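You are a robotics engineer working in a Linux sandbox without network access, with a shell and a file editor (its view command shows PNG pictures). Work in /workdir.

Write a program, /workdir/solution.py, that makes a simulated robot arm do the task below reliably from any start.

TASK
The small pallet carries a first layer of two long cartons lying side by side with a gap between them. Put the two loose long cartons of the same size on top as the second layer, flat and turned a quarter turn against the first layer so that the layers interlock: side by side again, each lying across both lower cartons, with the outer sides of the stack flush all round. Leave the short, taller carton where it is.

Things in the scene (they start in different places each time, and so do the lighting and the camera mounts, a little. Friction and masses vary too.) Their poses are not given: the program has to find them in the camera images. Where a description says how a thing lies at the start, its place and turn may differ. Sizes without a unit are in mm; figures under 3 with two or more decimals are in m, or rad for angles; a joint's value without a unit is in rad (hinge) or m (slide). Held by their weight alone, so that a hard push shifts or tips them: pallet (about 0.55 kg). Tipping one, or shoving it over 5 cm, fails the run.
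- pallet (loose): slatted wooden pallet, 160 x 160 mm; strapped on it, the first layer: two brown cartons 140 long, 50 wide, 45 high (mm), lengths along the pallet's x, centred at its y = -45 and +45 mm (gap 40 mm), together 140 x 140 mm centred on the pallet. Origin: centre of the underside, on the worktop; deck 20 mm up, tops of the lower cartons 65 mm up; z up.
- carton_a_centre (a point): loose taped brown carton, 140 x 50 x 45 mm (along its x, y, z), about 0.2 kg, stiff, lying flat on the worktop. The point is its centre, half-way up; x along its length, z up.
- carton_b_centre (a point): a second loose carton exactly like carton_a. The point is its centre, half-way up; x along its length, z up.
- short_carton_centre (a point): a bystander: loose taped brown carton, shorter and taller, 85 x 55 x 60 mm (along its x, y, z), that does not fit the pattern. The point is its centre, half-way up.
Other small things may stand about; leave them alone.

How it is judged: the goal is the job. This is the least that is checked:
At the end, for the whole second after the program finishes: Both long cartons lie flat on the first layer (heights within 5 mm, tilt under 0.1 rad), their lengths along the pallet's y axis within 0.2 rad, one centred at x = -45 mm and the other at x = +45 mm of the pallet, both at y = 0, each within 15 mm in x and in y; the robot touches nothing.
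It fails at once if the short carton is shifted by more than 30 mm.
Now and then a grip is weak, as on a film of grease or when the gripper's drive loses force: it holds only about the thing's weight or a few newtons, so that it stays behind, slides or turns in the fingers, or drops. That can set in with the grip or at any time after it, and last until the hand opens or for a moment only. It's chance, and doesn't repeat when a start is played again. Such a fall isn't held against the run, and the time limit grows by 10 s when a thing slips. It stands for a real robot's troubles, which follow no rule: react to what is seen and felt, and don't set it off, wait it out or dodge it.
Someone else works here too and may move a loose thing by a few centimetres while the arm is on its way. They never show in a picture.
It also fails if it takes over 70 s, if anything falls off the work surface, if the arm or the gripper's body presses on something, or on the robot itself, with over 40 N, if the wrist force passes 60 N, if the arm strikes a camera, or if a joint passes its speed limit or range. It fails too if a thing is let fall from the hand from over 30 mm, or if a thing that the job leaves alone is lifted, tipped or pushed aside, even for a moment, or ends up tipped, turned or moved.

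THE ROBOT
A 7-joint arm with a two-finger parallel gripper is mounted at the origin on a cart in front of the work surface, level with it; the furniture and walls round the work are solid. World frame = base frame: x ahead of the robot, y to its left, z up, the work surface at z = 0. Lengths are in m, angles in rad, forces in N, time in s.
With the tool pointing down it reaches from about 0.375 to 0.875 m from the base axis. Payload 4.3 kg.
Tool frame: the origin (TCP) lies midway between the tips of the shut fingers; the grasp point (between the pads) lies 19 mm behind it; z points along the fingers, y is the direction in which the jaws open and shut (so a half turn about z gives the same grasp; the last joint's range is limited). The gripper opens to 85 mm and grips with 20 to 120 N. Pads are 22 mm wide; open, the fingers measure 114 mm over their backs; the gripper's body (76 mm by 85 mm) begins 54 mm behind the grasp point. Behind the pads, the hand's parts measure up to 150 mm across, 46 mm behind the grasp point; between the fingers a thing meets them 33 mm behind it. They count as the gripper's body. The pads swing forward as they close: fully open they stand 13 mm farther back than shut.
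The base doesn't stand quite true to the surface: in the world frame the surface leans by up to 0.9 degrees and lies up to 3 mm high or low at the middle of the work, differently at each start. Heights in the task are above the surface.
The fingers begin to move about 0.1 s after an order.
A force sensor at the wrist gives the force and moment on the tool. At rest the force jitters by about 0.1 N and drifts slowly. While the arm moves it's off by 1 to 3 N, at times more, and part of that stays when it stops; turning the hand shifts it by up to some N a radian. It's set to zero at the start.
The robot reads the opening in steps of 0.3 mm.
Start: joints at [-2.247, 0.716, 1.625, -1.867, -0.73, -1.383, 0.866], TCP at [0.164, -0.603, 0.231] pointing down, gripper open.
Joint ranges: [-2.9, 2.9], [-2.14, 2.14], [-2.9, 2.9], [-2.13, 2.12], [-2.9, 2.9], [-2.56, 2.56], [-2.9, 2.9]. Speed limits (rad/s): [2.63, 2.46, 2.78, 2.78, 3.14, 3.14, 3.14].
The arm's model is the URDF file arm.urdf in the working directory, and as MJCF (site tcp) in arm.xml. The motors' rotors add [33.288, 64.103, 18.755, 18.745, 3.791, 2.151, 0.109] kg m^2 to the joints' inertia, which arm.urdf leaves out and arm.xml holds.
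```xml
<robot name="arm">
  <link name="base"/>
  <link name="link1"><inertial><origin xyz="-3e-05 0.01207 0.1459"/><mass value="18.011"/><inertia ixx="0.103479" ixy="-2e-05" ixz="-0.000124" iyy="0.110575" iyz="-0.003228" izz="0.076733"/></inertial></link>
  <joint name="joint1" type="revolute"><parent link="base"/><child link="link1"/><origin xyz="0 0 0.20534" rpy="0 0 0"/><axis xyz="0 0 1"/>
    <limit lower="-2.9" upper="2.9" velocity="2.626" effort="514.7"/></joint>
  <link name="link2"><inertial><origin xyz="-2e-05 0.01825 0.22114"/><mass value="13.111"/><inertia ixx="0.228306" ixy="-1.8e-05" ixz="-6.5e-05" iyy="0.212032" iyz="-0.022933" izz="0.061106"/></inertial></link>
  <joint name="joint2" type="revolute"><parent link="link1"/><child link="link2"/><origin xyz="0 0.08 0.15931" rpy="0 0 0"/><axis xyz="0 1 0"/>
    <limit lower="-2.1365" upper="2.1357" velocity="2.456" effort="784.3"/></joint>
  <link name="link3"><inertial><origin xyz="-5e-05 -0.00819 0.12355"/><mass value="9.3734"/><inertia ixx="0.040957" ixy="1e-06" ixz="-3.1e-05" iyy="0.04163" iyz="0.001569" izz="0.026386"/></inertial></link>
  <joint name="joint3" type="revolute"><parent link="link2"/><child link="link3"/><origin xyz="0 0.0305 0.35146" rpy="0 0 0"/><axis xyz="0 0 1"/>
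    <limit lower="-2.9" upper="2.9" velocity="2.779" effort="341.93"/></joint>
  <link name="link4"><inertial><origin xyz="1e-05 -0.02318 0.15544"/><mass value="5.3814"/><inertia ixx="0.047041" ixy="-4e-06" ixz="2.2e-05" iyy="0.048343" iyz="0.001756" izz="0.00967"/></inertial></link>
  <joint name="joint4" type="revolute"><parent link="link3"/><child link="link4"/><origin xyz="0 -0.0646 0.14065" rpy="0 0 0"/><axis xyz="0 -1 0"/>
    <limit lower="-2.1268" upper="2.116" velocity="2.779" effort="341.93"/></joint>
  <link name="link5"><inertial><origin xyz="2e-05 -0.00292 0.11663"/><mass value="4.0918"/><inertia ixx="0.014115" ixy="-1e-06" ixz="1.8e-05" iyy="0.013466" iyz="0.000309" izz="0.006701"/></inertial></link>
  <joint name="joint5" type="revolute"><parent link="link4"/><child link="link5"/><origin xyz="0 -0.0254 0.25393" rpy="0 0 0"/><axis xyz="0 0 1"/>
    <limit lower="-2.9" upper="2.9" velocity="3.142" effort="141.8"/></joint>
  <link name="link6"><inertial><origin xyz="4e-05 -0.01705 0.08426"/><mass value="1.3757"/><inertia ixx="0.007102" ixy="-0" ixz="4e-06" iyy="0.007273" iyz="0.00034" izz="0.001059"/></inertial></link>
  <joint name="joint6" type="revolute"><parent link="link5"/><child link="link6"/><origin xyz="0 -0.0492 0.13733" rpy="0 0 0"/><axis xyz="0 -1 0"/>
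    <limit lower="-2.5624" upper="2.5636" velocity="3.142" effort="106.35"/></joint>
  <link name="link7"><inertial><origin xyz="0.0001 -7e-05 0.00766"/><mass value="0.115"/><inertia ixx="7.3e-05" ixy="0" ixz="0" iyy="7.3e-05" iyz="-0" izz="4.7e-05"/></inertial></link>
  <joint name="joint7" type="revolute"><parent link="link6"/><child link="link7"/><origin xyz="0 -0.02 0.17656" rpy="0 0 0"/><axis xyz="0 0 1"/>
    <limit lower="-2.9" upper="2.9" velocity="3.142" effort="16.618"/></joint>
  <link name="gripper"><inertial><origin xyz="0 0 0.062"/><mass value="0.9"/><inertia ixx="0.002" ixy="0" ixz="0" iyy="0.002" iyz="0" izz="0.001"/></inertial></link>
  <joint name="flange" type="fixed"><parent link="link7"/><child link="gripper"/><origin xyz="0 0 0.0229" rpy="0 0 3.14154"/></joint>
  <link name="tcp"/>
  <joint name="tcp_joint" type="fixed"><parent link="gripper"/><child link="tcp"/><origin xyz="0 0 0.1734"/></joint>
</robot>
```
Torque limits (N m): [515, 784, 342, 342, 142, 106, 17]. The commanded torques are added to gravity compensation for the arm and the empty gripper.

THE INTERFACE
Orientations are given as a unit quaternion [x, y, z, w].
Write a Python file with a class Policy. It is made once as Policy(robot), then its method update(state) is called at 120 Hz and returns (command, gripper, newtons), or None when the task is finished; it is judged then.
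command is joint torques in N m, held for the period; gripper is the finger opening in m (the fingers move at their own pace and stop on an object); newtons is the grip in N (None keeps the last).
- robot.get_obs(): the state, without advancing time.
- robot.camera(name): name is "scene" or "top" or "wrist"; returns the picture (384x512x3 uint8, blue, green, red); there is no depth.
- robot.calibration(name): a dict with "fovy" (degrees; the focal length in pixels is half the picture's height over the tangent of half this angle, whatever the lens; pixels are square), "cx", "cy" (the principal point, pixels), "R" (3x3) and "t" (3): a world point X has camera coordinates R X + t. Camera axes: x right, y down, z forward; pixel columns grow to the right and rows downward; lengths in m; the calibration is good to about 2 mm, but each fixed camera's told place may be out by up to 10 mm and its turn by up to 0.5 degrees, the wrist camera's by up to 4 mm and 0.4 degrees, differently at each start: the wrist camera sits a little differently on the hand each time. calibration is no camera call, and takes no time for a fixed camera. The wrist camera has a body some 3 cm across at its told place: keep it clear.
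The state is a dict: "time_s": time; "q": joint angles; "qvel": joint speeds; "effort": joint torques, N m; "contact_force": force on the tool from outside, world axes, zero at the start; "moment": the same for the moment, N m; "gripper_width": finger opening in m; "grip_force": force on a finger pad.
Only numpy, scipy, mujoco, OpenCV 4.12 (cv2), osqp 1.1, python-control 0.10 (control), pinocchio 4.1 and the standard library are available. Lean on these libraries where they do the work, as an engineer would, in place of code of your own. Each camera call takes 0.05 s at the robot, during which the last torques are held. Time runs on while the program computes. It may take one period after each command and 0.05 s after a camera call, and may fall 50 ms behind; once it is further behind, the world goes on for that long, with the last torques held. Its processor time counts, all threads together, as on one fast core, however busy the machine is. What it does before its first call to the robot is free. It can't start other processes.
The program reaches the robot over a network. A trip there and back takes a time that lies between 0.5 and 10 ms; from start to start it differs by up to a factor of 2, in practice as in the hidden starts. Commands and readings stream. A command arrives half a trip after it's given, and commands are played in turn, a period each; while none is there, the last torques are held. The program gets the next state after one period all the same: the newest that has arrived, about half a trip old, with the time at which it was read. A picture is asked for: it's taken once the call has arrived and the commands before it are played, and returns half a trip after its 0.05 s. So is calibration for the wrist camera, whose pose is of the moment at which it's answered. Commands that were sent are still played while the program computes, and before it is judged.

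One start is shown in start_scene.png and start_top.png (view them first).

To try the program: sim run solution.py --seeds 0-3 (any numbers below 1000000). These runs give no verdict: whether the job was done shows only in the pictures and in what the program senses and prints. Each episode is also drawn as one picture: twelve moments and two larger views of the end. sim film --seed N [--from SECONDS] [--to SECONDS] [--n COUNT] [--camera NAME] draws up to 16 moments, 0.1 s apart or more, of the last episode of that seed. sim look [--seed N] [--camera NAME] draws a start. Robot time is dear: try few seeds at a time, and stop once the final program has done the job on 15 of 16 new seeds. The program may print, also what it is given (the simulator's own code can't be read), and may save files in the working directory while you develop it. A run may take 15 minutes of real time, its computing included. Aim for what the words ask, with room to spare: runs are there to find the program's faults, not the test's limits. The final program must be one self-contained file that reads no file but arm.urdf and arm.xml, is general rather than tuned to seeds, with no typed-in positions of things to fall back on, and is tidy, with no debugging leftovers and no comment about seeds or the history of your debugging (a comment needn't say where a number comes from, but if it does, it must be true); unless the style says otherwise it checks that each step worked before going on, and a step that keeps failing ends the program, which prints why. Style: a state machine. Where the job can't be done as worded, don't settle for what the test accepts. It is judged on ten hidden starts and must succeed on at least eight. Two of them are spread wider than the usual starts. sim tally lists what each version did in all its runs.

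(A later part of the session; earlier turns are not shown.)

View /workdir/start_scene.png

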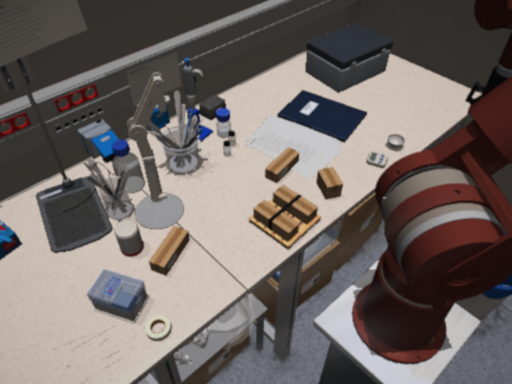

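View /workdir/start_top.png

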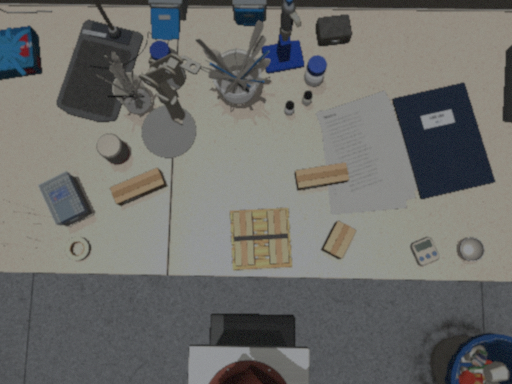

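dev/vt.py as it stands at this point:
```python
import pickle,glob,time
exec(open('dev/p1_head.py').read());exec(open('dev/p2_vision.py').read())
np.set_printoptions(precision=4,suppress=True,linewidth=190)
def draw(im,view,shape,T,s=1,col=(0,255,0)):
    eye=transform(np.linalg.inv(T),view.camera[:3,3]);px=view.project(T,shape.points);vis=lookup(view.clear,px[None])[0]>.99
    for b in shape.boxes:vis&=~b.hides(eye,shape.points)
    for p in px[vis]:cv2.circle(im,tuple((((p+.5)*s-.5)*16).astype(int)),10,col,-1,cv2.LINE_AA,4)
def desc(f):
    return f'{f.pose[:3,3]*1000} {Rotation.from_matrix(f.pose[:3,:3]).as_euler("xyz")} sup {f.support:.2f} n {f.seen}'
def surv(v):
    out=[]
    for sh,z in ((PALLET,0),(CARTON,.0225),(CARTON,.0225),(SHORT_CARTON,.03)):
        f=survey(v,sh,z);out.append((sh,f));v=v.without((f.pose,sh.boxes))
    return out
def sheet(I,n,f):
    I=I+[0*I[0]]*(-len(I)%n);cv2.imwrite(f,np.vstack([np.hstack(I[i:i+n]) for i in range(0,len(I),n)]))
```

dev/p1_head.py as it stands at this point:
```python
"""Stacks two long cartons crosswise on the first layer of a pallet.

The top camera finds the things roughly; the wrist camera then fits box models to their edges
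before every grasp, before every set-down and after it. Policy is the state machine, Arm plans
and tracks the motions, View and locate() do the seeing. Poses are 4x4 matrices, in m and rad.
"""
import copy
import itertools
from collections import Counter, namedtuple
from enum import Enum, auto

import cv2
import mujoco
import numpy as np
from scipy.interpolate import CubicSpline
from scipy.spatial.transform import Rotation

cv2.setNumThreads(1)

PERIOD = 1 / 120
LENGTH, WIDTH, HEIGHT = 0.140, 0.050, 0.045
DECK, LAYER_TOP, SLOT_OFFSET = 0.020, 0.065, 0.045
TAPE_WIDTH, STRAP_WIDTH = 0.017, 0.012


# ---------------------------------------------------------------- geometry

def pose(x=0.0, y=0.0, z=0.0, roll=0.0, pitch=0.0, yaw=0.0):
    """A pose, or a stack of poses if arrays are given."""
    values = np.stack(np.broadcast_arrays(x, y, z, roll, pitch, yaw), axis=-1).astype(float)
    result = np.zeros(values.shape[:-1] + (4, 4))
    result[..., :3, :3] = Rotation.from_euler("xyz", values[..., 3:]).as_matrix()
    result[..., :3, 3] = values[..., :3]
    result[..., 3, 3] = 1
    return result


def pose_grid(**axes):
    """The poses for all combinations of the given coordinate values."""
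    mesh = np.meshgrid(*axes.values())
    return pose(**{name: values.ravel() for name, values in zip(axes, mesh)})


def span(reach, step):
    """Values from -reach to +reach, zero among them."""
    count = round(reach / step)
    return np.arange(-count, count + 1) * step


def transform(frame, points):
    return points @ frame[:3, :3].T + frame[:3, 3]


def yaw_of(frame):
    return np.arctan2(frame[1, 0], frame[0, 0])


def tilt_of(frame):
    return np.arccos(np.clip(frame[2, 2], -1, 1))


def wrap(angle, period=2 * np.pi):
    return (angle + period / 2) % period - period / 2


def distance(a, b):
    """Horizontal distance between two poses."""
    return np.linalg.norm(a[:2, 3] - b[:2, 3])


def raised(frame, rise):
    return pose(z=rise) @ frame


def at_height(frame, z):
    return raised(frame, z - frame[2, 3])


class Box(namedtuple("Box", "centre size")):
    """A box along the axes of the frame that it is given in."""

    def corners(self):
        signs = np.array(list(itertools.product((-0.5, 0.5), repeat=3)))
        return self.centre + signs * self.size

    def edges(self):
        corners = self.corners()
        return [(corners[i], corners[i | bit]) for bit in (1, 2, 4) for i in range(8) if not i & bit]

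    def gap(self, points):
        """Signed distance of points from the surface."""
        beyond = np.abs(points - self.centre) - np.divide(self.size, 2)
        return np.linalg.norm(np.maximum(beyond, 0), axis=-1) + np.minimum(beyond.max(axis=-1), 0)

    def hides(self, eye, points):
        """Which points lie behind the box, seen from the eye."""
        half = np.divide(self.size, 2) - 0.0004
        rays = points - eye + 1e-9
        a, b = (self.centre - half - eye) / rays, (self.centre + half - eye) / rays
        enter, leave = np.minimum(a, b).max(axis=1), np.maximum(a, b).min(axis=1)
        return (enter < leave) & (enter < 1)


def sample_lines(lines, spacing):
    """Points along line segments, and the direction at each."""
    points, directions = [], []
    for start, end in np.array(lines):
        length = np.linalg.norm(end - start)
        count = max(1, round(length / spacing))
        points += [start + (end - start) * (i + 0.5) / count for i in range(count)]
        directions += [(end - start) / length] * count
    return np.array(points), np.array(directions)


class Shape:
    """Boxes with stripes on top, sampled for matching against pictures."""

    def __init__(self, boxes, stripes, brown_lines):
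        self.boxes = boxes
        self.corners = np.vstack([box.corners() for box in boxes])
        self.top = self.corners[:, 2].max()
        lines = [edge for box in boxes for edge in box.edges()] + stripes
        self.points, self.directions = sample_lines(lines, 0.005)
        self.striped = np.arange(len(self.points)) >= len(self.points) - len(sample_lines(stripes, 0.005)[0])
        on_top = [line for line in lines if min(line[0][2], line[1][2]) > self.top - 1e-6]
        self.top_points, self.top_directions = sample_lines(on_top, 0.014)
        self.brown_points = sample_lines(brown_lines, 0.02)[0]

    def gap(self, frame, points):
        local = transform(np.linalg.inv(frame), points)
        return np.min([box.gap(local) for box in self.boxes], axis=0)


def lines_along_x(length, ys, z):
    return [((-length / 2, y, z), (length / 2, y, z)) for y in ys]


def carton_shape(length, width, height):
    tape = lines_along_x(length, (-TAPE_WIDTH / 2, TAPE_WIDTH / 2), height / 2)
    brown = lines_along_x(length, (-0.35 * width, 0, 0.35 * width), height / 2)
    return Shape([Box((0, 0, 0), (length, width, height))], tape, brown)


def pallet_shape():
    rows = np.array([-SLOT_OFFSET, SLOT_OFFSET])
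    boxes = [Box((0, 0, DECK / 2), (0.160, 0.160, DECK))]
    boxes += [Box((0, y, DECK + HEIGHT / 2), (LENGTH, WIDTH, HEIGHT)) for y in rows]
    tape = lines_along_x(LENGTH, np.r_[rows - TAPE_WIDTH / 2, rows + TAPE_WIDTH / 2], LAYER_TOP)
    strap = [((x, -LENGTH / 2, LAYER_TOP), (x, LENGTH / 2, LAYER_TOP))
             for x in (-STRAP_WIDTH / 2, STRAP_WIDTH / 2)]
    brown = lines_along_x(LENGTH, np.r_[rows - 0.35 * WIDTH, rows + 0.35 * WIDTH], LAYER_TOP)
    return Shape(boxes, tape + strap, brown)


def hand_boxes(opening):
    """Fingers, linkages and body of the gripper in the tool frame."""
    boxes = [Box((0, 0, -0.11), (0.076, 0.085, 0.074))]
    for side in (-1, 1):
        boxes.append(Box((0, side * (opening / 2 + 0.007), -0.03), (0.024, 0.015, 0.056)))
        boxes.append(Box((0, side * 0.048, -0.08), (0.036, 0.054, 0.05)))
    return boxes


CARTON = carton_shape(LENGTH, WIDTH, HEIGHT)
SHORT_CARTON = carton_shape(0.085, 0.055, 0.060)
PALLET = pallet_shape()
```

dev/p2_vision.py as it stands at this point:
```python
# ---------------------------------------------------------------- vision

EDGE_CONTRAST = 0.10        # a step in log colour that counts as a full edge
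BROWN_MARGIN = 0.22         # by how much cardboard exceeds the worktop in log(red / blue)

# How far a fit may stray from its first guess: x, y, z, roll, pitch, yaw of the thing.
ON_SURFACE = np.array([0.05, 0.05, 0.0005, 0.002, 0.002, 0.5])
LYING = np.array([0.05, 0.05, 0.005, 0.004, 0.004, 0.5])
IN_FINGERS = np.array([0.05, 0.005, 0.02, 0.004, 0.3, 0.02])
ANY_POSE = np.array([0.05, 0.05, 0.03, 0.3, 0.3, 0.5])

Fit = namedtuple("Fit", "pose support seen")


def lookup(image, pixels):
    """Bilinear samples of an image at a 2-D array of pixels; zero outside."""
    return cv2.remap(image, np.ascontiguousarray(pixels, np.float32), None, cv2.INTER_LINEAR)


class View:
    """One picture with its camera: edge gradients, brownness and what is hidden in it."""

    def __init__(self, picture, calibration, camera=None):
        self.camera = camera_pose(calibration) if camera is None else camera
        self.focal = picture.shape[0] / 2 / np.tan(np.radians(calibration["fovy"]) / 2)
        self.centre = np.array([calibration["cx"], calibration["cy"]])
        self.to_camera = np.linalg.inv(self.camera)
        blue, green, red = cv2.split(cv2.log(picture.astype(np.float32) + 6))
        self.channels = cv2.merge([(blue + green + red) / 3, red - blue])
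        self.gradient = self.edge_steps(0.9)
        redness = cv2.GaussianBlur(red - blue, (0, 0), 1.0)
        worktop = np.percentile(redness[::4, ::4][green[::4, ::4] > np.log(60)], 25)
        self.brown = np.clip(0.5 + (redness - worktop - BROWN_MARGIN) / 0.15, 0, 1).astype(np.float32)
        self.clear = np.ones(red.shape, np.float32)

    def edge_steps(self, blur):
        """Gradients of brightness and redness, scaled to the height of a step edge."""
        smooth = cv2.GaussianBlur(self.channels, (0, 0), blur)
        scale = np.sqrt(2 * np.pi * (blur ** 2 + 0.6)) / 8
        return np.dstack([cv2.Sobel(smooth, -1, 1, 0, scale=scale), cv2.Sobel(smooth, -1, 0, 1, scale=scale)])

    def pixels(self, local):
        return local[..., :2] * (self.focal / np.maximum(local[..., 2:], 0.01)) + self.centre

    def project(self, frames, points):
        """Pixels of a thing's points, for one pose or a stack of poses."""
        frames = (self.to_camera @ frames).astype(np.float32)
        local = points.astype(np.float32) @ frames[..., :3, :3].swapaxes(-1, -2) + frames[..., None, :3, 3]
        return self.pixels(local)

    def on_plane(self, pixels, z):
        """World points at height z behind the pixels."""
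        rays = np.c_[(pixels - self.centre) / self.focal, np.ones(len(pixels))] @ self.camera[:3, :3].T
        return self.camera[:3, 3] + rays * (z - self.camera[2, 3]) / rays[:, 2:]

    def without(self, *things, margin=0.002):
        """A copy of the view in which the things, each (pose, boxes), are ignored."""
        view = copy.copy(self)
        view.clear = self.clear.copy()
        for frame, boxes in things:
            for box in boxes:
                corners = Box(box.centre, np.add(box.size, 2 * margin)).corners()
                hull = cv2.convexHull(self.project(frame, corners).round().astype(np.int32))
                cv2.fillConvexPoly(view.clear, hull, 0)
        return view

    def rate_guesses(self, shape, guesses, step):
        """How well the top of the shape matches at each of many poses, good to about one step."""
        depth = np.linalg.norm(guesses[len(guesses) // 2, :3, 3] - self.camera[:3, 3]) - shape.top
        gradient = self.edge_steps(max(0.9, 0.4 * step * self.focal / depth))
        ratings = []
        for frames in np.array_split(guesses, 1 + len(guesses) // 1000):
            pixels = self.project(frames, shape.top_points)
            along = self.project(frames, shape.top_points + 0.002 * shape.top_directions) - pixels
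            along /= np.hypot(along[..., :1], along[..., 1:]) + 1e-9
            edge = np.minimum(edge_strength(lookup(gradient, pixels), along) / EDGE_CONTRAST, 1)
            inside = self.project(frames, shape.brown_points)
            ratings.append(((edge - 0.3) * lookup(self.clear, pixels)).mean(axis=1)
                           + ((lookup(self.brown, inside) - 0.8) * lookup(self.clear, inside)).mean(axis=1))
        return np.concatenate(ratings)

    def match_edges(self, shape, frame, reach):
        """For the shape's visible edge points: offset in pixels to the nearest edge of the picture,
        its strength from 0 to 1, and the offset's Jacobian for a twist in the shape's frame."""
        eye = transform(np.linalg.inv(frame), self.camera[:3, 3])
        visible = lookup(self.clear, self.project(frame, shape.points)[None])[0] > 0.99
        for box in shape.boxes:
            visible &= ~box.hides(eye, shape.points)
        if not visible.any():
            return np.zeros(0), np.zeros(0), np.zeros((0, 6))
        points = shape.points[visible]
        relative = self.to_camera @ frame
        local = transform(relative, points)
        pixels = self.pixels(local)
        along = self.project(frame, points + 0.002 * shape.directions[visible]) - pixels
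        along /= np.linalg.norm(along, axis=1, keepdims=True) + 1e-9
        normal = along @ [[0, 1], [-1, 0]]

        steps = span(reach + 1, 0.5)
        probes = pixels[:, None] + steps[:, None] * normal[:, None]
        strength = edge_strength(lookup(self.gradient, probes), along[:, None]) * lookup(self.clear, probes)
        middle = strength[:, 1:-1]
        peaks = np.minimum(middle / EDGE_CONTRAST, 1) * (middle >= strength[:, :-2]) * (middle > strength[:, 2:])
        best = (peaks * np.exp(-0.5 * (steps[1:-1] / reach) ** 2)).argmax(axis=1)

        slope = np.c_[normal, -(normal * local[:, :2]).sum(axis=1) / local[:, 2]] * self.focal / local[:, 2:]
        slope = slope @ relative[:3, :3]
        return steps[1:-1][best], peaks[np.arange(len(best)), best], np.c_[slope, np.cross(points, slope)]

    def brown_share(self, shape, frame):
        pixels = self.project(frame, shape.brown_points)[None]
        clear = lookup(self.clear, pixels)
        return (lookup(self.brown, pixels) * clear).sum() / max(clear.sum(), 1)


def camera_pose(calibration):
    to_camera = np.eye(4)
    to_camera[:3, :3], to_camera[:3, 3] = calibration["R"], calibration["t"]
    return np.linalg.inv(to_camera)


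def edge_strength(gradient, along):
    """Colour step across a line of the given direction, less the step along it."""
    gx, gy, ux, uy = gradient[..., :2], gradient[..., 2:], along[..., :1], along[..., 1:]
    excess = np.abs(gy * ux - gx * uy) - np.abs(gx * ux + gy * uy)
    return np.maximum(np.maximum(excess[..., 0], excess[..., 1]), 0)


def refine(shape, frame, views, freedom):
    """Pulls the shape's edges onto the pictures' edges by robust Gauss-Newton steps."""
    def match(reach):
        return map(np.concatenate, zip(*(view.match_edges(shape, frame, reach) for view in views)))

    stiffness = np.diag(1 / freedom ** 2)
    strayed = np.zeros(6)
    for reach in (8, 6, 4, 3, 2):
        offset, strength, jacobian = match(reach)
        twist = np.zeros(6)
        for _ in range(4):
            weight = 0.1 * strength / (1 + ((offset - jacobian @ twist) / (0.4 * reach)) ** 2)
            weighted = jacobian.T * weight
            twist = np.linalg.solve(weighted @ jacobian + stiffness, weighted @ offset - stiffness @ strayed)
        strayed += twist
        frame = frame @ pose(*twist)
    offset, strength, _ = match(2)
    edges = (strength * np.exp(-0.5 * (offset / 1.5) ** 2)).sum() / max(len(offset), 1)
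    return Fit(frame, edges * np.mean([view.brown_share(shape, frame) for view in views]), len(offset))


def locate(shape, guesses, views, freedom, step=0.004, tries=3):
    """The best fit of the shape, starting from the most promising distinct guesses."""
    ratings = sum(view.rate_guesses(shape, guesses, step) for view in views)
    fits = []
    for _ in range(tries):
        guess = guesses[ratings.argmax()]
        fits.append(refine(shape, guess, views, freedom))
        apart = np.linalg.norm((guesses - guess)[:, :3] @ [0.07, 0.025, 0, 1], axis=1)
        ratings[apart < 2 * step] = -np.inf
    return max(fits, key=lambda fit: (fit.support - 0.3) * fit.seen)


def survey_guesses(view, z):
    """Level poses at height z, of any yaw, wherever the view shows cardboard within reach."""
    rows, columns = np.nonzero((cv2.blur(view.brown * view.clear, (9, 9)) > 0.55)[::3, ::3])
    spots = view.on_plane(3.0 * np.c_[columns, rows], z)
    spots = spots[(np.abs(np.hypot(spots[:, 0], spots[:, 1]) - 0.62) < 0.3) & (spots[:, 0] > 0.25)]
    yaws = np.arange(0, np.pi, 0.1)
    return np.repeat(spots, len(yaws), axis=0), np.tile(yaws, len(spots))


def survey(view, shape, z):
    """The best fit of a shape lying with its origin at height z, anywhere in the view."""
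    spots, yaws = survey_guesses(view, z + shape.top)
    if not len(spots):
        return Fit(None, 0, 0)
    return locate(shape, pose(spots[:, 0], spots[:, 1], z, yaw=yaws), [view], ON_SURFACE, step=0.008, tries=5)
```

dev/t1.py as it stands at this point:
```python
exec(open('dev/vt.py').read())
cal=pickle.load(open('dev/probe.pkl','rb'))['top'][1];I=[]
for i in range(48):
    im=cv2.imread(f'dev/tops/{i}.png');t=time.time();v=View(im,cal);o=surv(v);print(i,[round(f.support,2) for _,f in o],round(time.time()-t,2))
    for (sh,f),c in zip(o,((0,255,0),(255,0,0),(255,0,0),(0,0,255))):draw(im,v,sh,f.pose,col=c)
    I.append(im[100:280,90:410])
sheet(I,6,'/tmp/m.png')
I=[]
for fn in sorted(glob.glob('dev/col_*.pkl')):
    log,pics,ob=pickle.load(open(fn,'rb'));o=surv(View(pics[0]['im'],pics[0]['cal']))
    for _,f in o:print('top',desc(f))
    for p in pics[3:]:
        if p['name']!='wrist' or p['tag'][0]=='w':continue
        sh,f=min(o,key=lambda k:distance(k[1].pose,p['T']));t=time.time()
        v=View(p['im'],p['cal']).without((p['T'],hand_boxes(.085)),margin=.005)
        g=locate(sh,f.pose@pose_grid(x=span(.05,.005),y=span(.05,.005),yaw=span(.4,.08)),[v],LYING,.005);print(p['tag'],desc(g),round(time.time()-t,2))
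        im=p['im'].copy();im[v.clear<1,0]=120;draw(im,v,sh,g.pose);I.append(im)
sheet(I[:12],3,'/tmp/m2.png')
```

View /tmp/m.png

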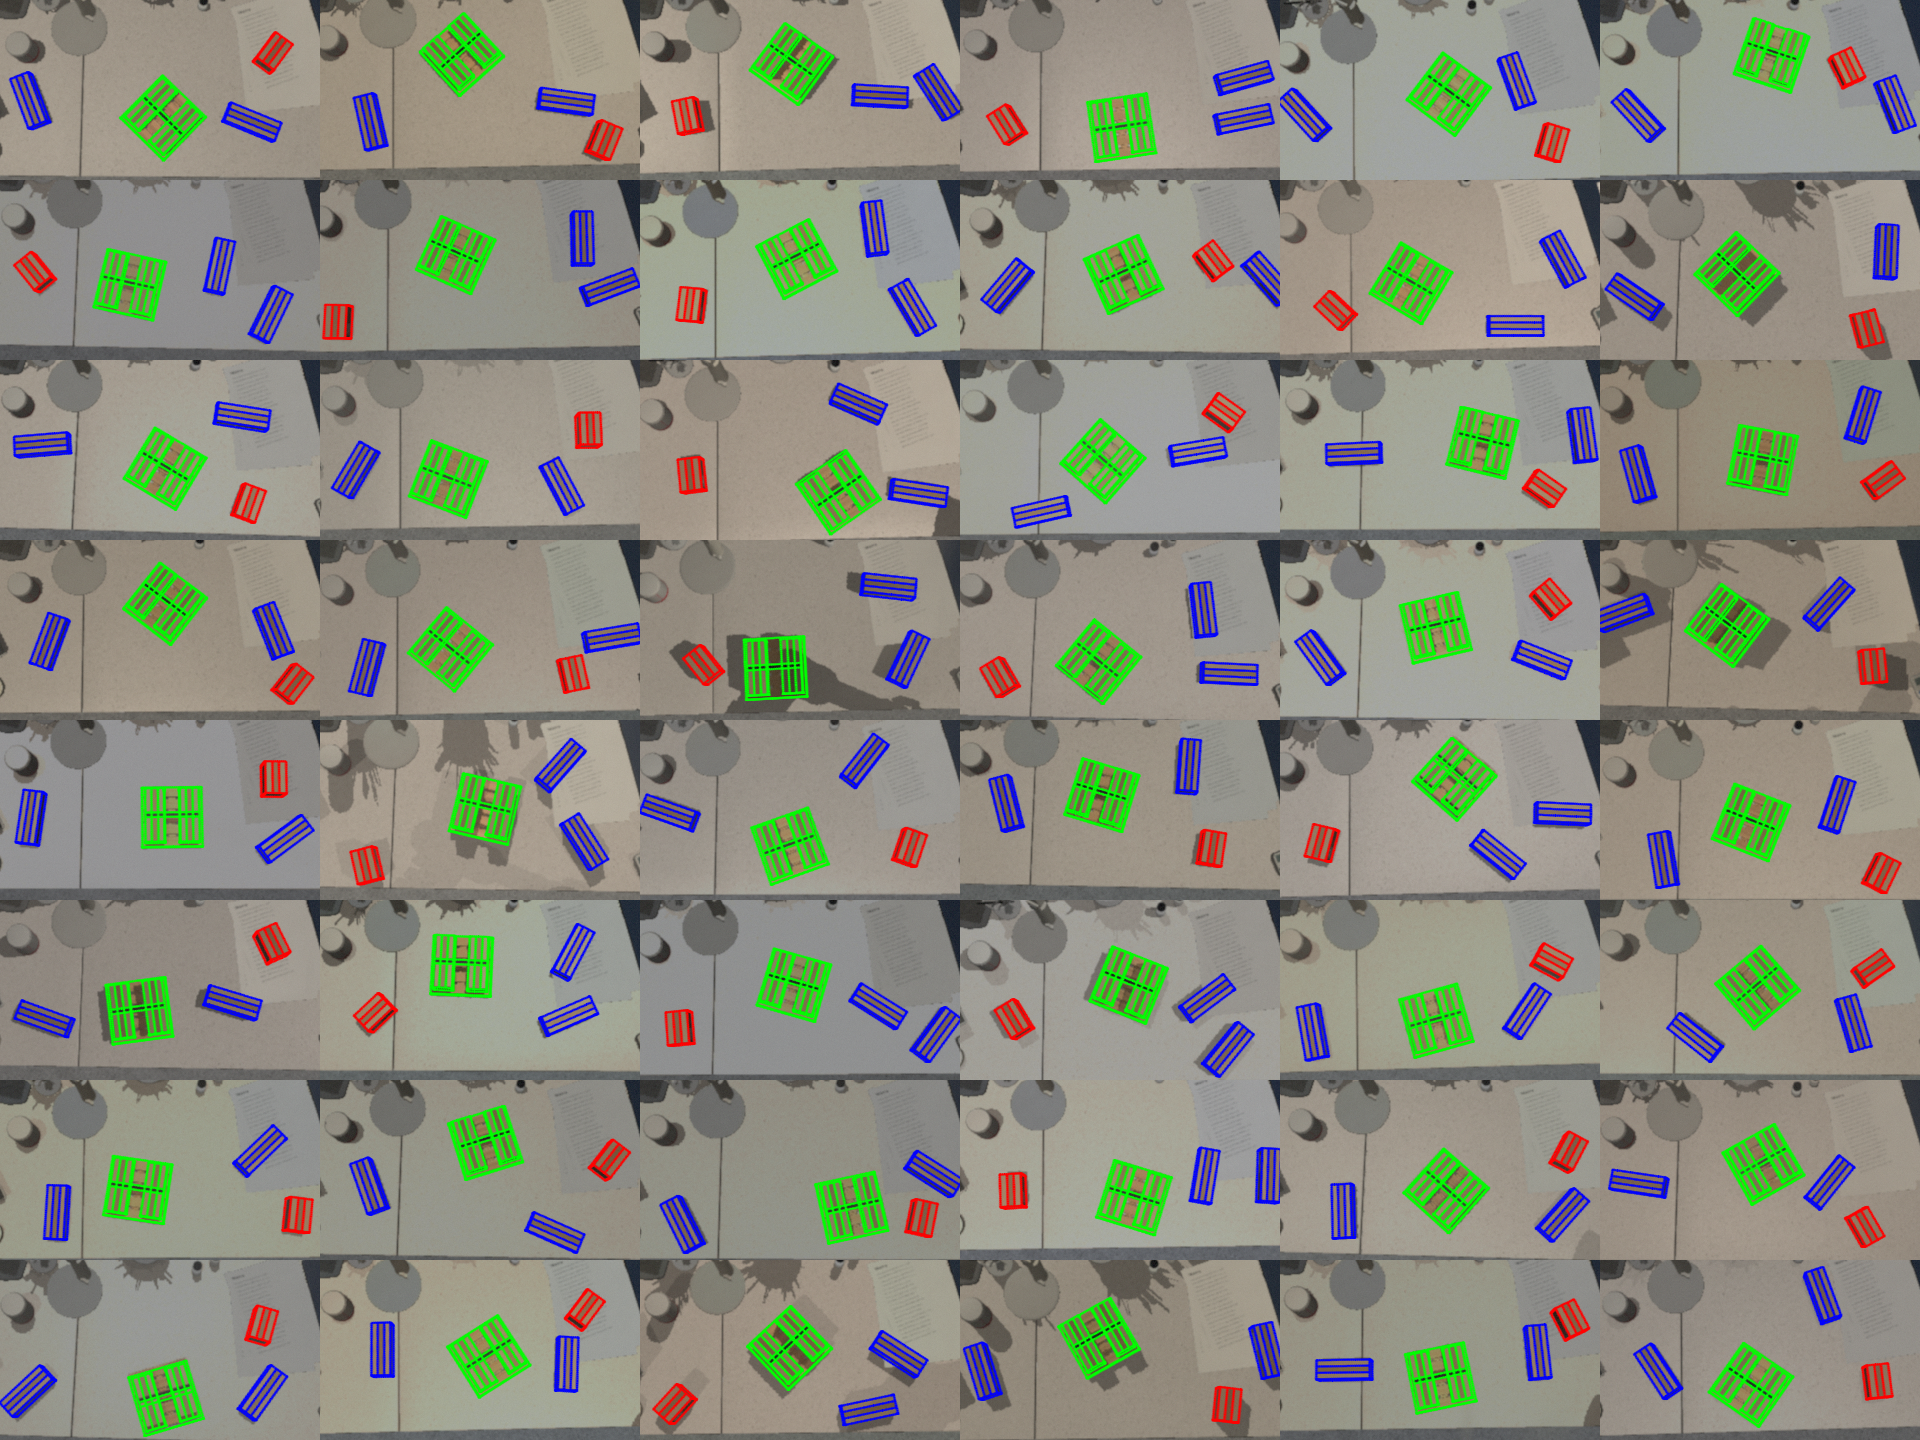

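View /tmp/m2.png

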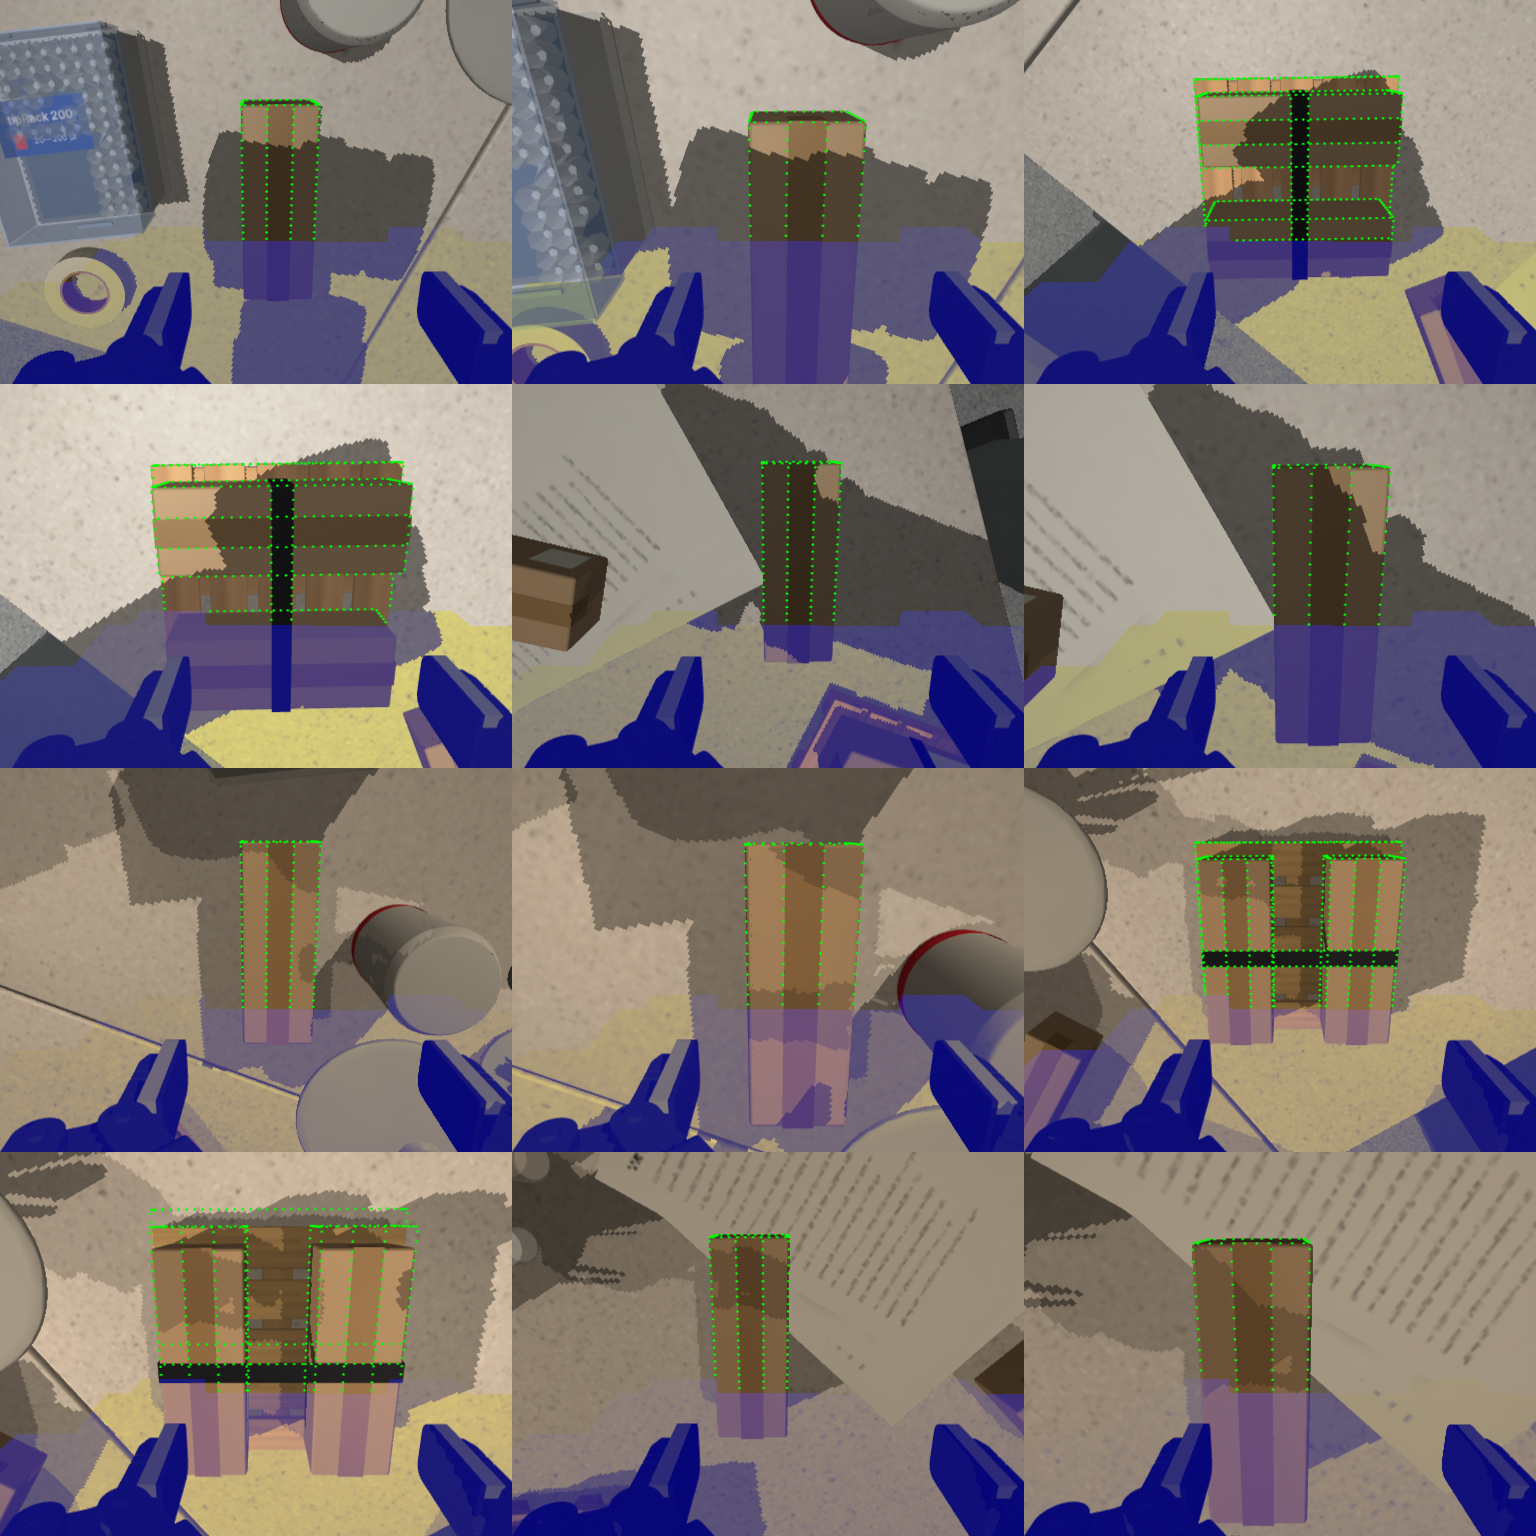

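```bash
cd /workdir; python - <<'E'
s=open('dev/p1_head.py').read()
a=s.index("def sample_lines");b=s.index("CARTON = carton_shape")
s=s[:a]+'''Samples = namedtuple("Samples", "points directions striped")


def sample_lines(lines, spacing, stripes=()):
    """Points along line segments, the direction at each, and whether it borders a stripe."""
    samples = []
    for index, (start, end) in enumerate(np.array([*lines, *stripes], np.float32)):
        length = np.linalg.norm(end - start)
        count = max(1, round(length / spacing))
        samples += [(start + (end - start) * (i + 0.5) / count, (end - start) / length, index >= len(lines))
                    for i in range(count)]
    return Samples(*map(np.array, zip(*samples)))


class Shape:
    """Boxes with dark stripes on top, sampled for matching against pictures."""

    def __init__(self, boxes, stripes, brown_lines):
        self.boxes = boxes
        self.top = max(box.corners()[:, 2].max() for box in boxes)
        lines = [edge for box in boxes for edge in box.edges()]
        on_top = [line for line in lines if min(line[0][2], line[1][2]) > self.top - 1e-6]
        self.edges = sample_lines(lines, 0.005, stripes)
        self.top_edges = sample_lines(on_top, 0.016, stripes)
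        self.brown_points = sample_lines(brown_lines, 0.024).points

    def gap(self, frame, points):
        local = transform(np.linalg.inv(frame), points)
        return np.min([box.gap(local) for box in self.boxes], axis=0)


def lines_along_x(length, ys, z):
    return [((-length / 2, y, z), (length / 2, y, z)) for y in ys]


def stripe(length, width, frame):
    """The two borders of a stripe along the frame's x, each with the stripe on its left."""
    right, left = lines_along_x(length, (-width / 2, width / 2), 0)
    return list(transform(frame, np.array([right, left[::-1]])))


def carton_shape(length, width, height):
    brown = lines_along_x(length, (-0.35 * width, 0, 0.35 * width), height / 2)
    return Shape([Box((0, 0, 0), (length, width, height))], stripe(length, TAPE_WIDTH, pose(z=height / 2)), brown)


def pallet_shape():
    boxes = [Box((0, 0, DECK / 2), (0.160, 0.160, DECK))]
    stripes, brown = stripe(LENGTH, STRAP_WIDTH, pose(z=LAYER_TOP, yaw=np.pi / 2)), []
    for y in (-SLOT_OFFSET, SLOT_OFFSET):
        boxes.append(Box((0, y, DECK + HEIGHT / 2), (LENGTH, WIDTH, HEIGHT)))
        stripes += stripe(LENGTH, TAPE_WIDTH, pose(y=y, z=LAYER_TOP))
        brown += lines_along_x(LENGTH, (y - 0.35 * WIDTH, y + 0.35 * WIDTH), LAYER_TOP)
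    return Shape(boxes, stripes, brown)


def hand_boxes(opening):
    """The fingers and their linkages in the tool frame."""
    inner = opening / 2
    return [box for side in (-1, 1) for box in (
        Box((0, side * (inner + 0.007), -0.031), (0.022, 0.015, 0.054)),
        Box((0, side * (inner / 2 + 0.0325), -0.071), (0.028, 0.085 - inner, 0.032)))]


'''+s[b:]
open('dev/p1_head.py','w').write(s)
s=open('dev/p2_vision.py').read()
s=s.replace('''np.array([calibration["cx"], calibration["cy"]])''','''np.array([calibration["cx"], calibration["cy"]], np.float32)''')
s=s.replace('''self.focal = picture.shape[0] / 2 / np.tan(np.radians(calibration["fovy"]) / 2)''','''self.focal = float(picture.shape[0] / 2 / np.tan(np.radians(calibration["fovy"]) / 2))''')
s=s.replace('''        ratings = []
''','''        points, directions, striped = shape.top_edges
        ratings = []
''').replace("shape.top_points","points").replace("shape.top_directions","directions").replace("lookup(gradient, pixels), along)","lookup(gradient, pixels), along, striped)")
s=s.replace("self.project(frame, shape.points)","self.project(frame, shape.edges.points)").replace("hides(eye, shape.points)","hides(eye, shape.edges.points)")
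s=s.replace("points = shape.points[visible]","points, directions, striped = (values[visible] for values in shape.edges)").replace("shape.directions[visible]","directions")
s=s.replace("strength = edge_strength(lookup(self.gradient, probes), along[:, None]) * lookup(self.clear, probes)","strength = edge_strength(lookup(self.gradient, probes), along[:, None], striped[:, None])\n        strength *= lookup(self.clear, probes)")
a=s.index("def edge_strength");b=s.index("def refine")
s=s[:a]+'''def edge_strength(gradient, along, striped):
    """Colour step across a line, less the step along it. A stripe must be darker than its ground."""
    light_x, red_x, light_y, red_y = np.moveaxis(gradient, -1, 0)
    ux, uy = along[..., 0], along[..., 1]
    light, red = light_y * ux - light_x * uy, np.abs(red_y * ux - red_x * uy)
    light = np.where(striped, light, np.abs(light)) - np.abs(light_x * ux + light_y * uy)
    red = np.where(striped, 0, red - np.abs(red_x * ux + red_y * uy))
    return np.maximum(np.maximum(light, red), 0)


'''+s[b:]
open('dev/p2_vision.py','w').write(s)
E
sed -i 's/shape\.points/shape.edges.points/g' dev/vt.py; sed -i 's/round(f.support,2)/round(float(f.support),2)/; s/sheet(I\[:12\],3/sheet(I[6:],3/' dev/t1.py; python dev/t1.py | tail -42
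```

View /tmp/m2.png

```text
36 [0.77, 0.9, 0.89, 0.86] 1.21
37 [0.79, 0.88, 0.87, 0.86] 0.92
38 [0.83, 0.93, 0.91, 0.89] 0.98
39 [0.77, 0.9, 0.85, 0.89] 0.71
40 [0.8, 0.9, 0.86, 0.9] 0.62
41 [0.75, 0.9, 0.88, 0.9] 0.59
42 [0.8, 0.91, 0.85, 0.88] 0.62
43 [0.78, 0.92, 0.87, 0.9] 0.94
44 [0.79, 0.89, 0.88, 0.89] 0.65
45 [0.78, 0.9, 0.9, 0.89] 0.67
46 [0.75, 0.91, 0.88, 0.92] 0.77
47 [0.83, 0.9, 0.87, 0.92] 0.65
top [495.609    6.824    0.0117] [-0.     -0.0001  2.3658] sup 0.79 n 658
top [ 482.0936 -227.2934   22.5001] [0.     0.     1.1778] sup 0.89 n 198
top [539.7743 361.9044  22.5004] [-0.      0.      0.3882] sup 0.81 n 197
top [ 666.8409 -286.9082   29.9995] [-0.      0.      2.4928] sup 0.91 n 155
1_0.16 [528.9697 357.1537  26.0457] [0.0001 0.0002 0.4006] sup 0.90 n 163 0.11
1_0.075 [529.3675 356.8085  26.8511] [0.0001 0.0003 0.399 ] sup 0.90 n 147 0.11
0_0.2 [487.5511   3.4297   3.0092] [-0.0002 -0.0019  2.3724] sup 0.83 n 504 0.18
0_0.14 [488.0449   3.1783   2.936 ] [-0.     -0.0018  2.3715] sup 0.79 n 447 0.19
2_0.16 [ 477.3103 -225.8047   22.8851] [ 0.0001 -0.0005  1.189 ] sup 0.90 n 168 0.11
2_0.075 [ 476.8923 -225.5728   22.7945] [ 0.     -0.0003  1.1929] sup 0.85 n 165 0.11
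top [560.2337  67.4843  -0.0053] [0.     0.0001 2.5191] sup 0.83 n 657
top [ 622.3051 -210.424    22.4982] [ 0.     -0.      2.4235] sup 0.92 n 201
top [585.5497 345.3197  22.5004] [-0.     -0.      1.9629] sup 0.93 n 197
top [ 453.3877 -327.8949   30.0007] [-0.     -0.      0.0862] sup 0.92 n 155
1_0.16 [583.2087 351.1432  24.5607] [-0.      0.0003  1.9689] sup 0.92 n 163 0.07
1_0.075 [582.8455 351.2886  24.8452] [0.     0.0007 1.9693] sup 0.86 n 162 0.08
0_0.2 [555.3111  73.3533   4.7905] [0.0002 0.0017 2.5227] sup 0.85 n 540 0.13
0_0.14 [555.6278  73.2941   4.956 ] [0.0005 0.0021 2.5223] sup 0.84 n 488 0.14
2_0.16 [ 640.4023 -185.3087   27.3997] [-0.      0.0001  2.4309] sup 0.92 n 154 0.1
2_0.075 [ 640.9094 -185.4205   28.2037] [-0.     -0.0002  2.4291] sup 0.85 n 133 0.1
top [558.4561 -29.007   -0.0079] [ 0.0001 -0.0001  2.4622] sup 0.78 n 658
top [ 584.3539 -209.4901   22.494 ] [-0.     -0.      0.2929] sup 0.93 n 198
top [513.6907 352.3098  22.4951] [-0.      0.      0.7215] sup 0.89 n 198
top [ 417.9054 -292.0548   29.9977] [ 0.0001 -0.      2.8106] sup 0.86 n 155
1_0.16 [519.4051 351.2167  21.2426] [-0.0001  0.0004  0.7305] sup 0.90 n 166 0.12
1_0.075 [519.3447 350.8866  20.7504] [-0.      0.      0.7331] sup 0.85 n 163 0.12
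0_0.2 [566.2845 -32.1194  -1.033 ] [ 0.0013 -0.0007  2.4762] sup 0.85 n 497 0.19
0_0.14 [566.3348 -32.283   -0.9174] [ 0.001  -0.0011  2.4778] sup 0.84 n 438 0.18
2_0.16 [ 595.1196 -213.0572   21.946 ] [0.0003 0.0003 0.2973] sup 0.89 n 197 0.11
2_0.075 [ 595.7435 -214.6895   15.4223] [-0.0013  0.0003  0.3002] sup 0.86 n 197 0.11
```

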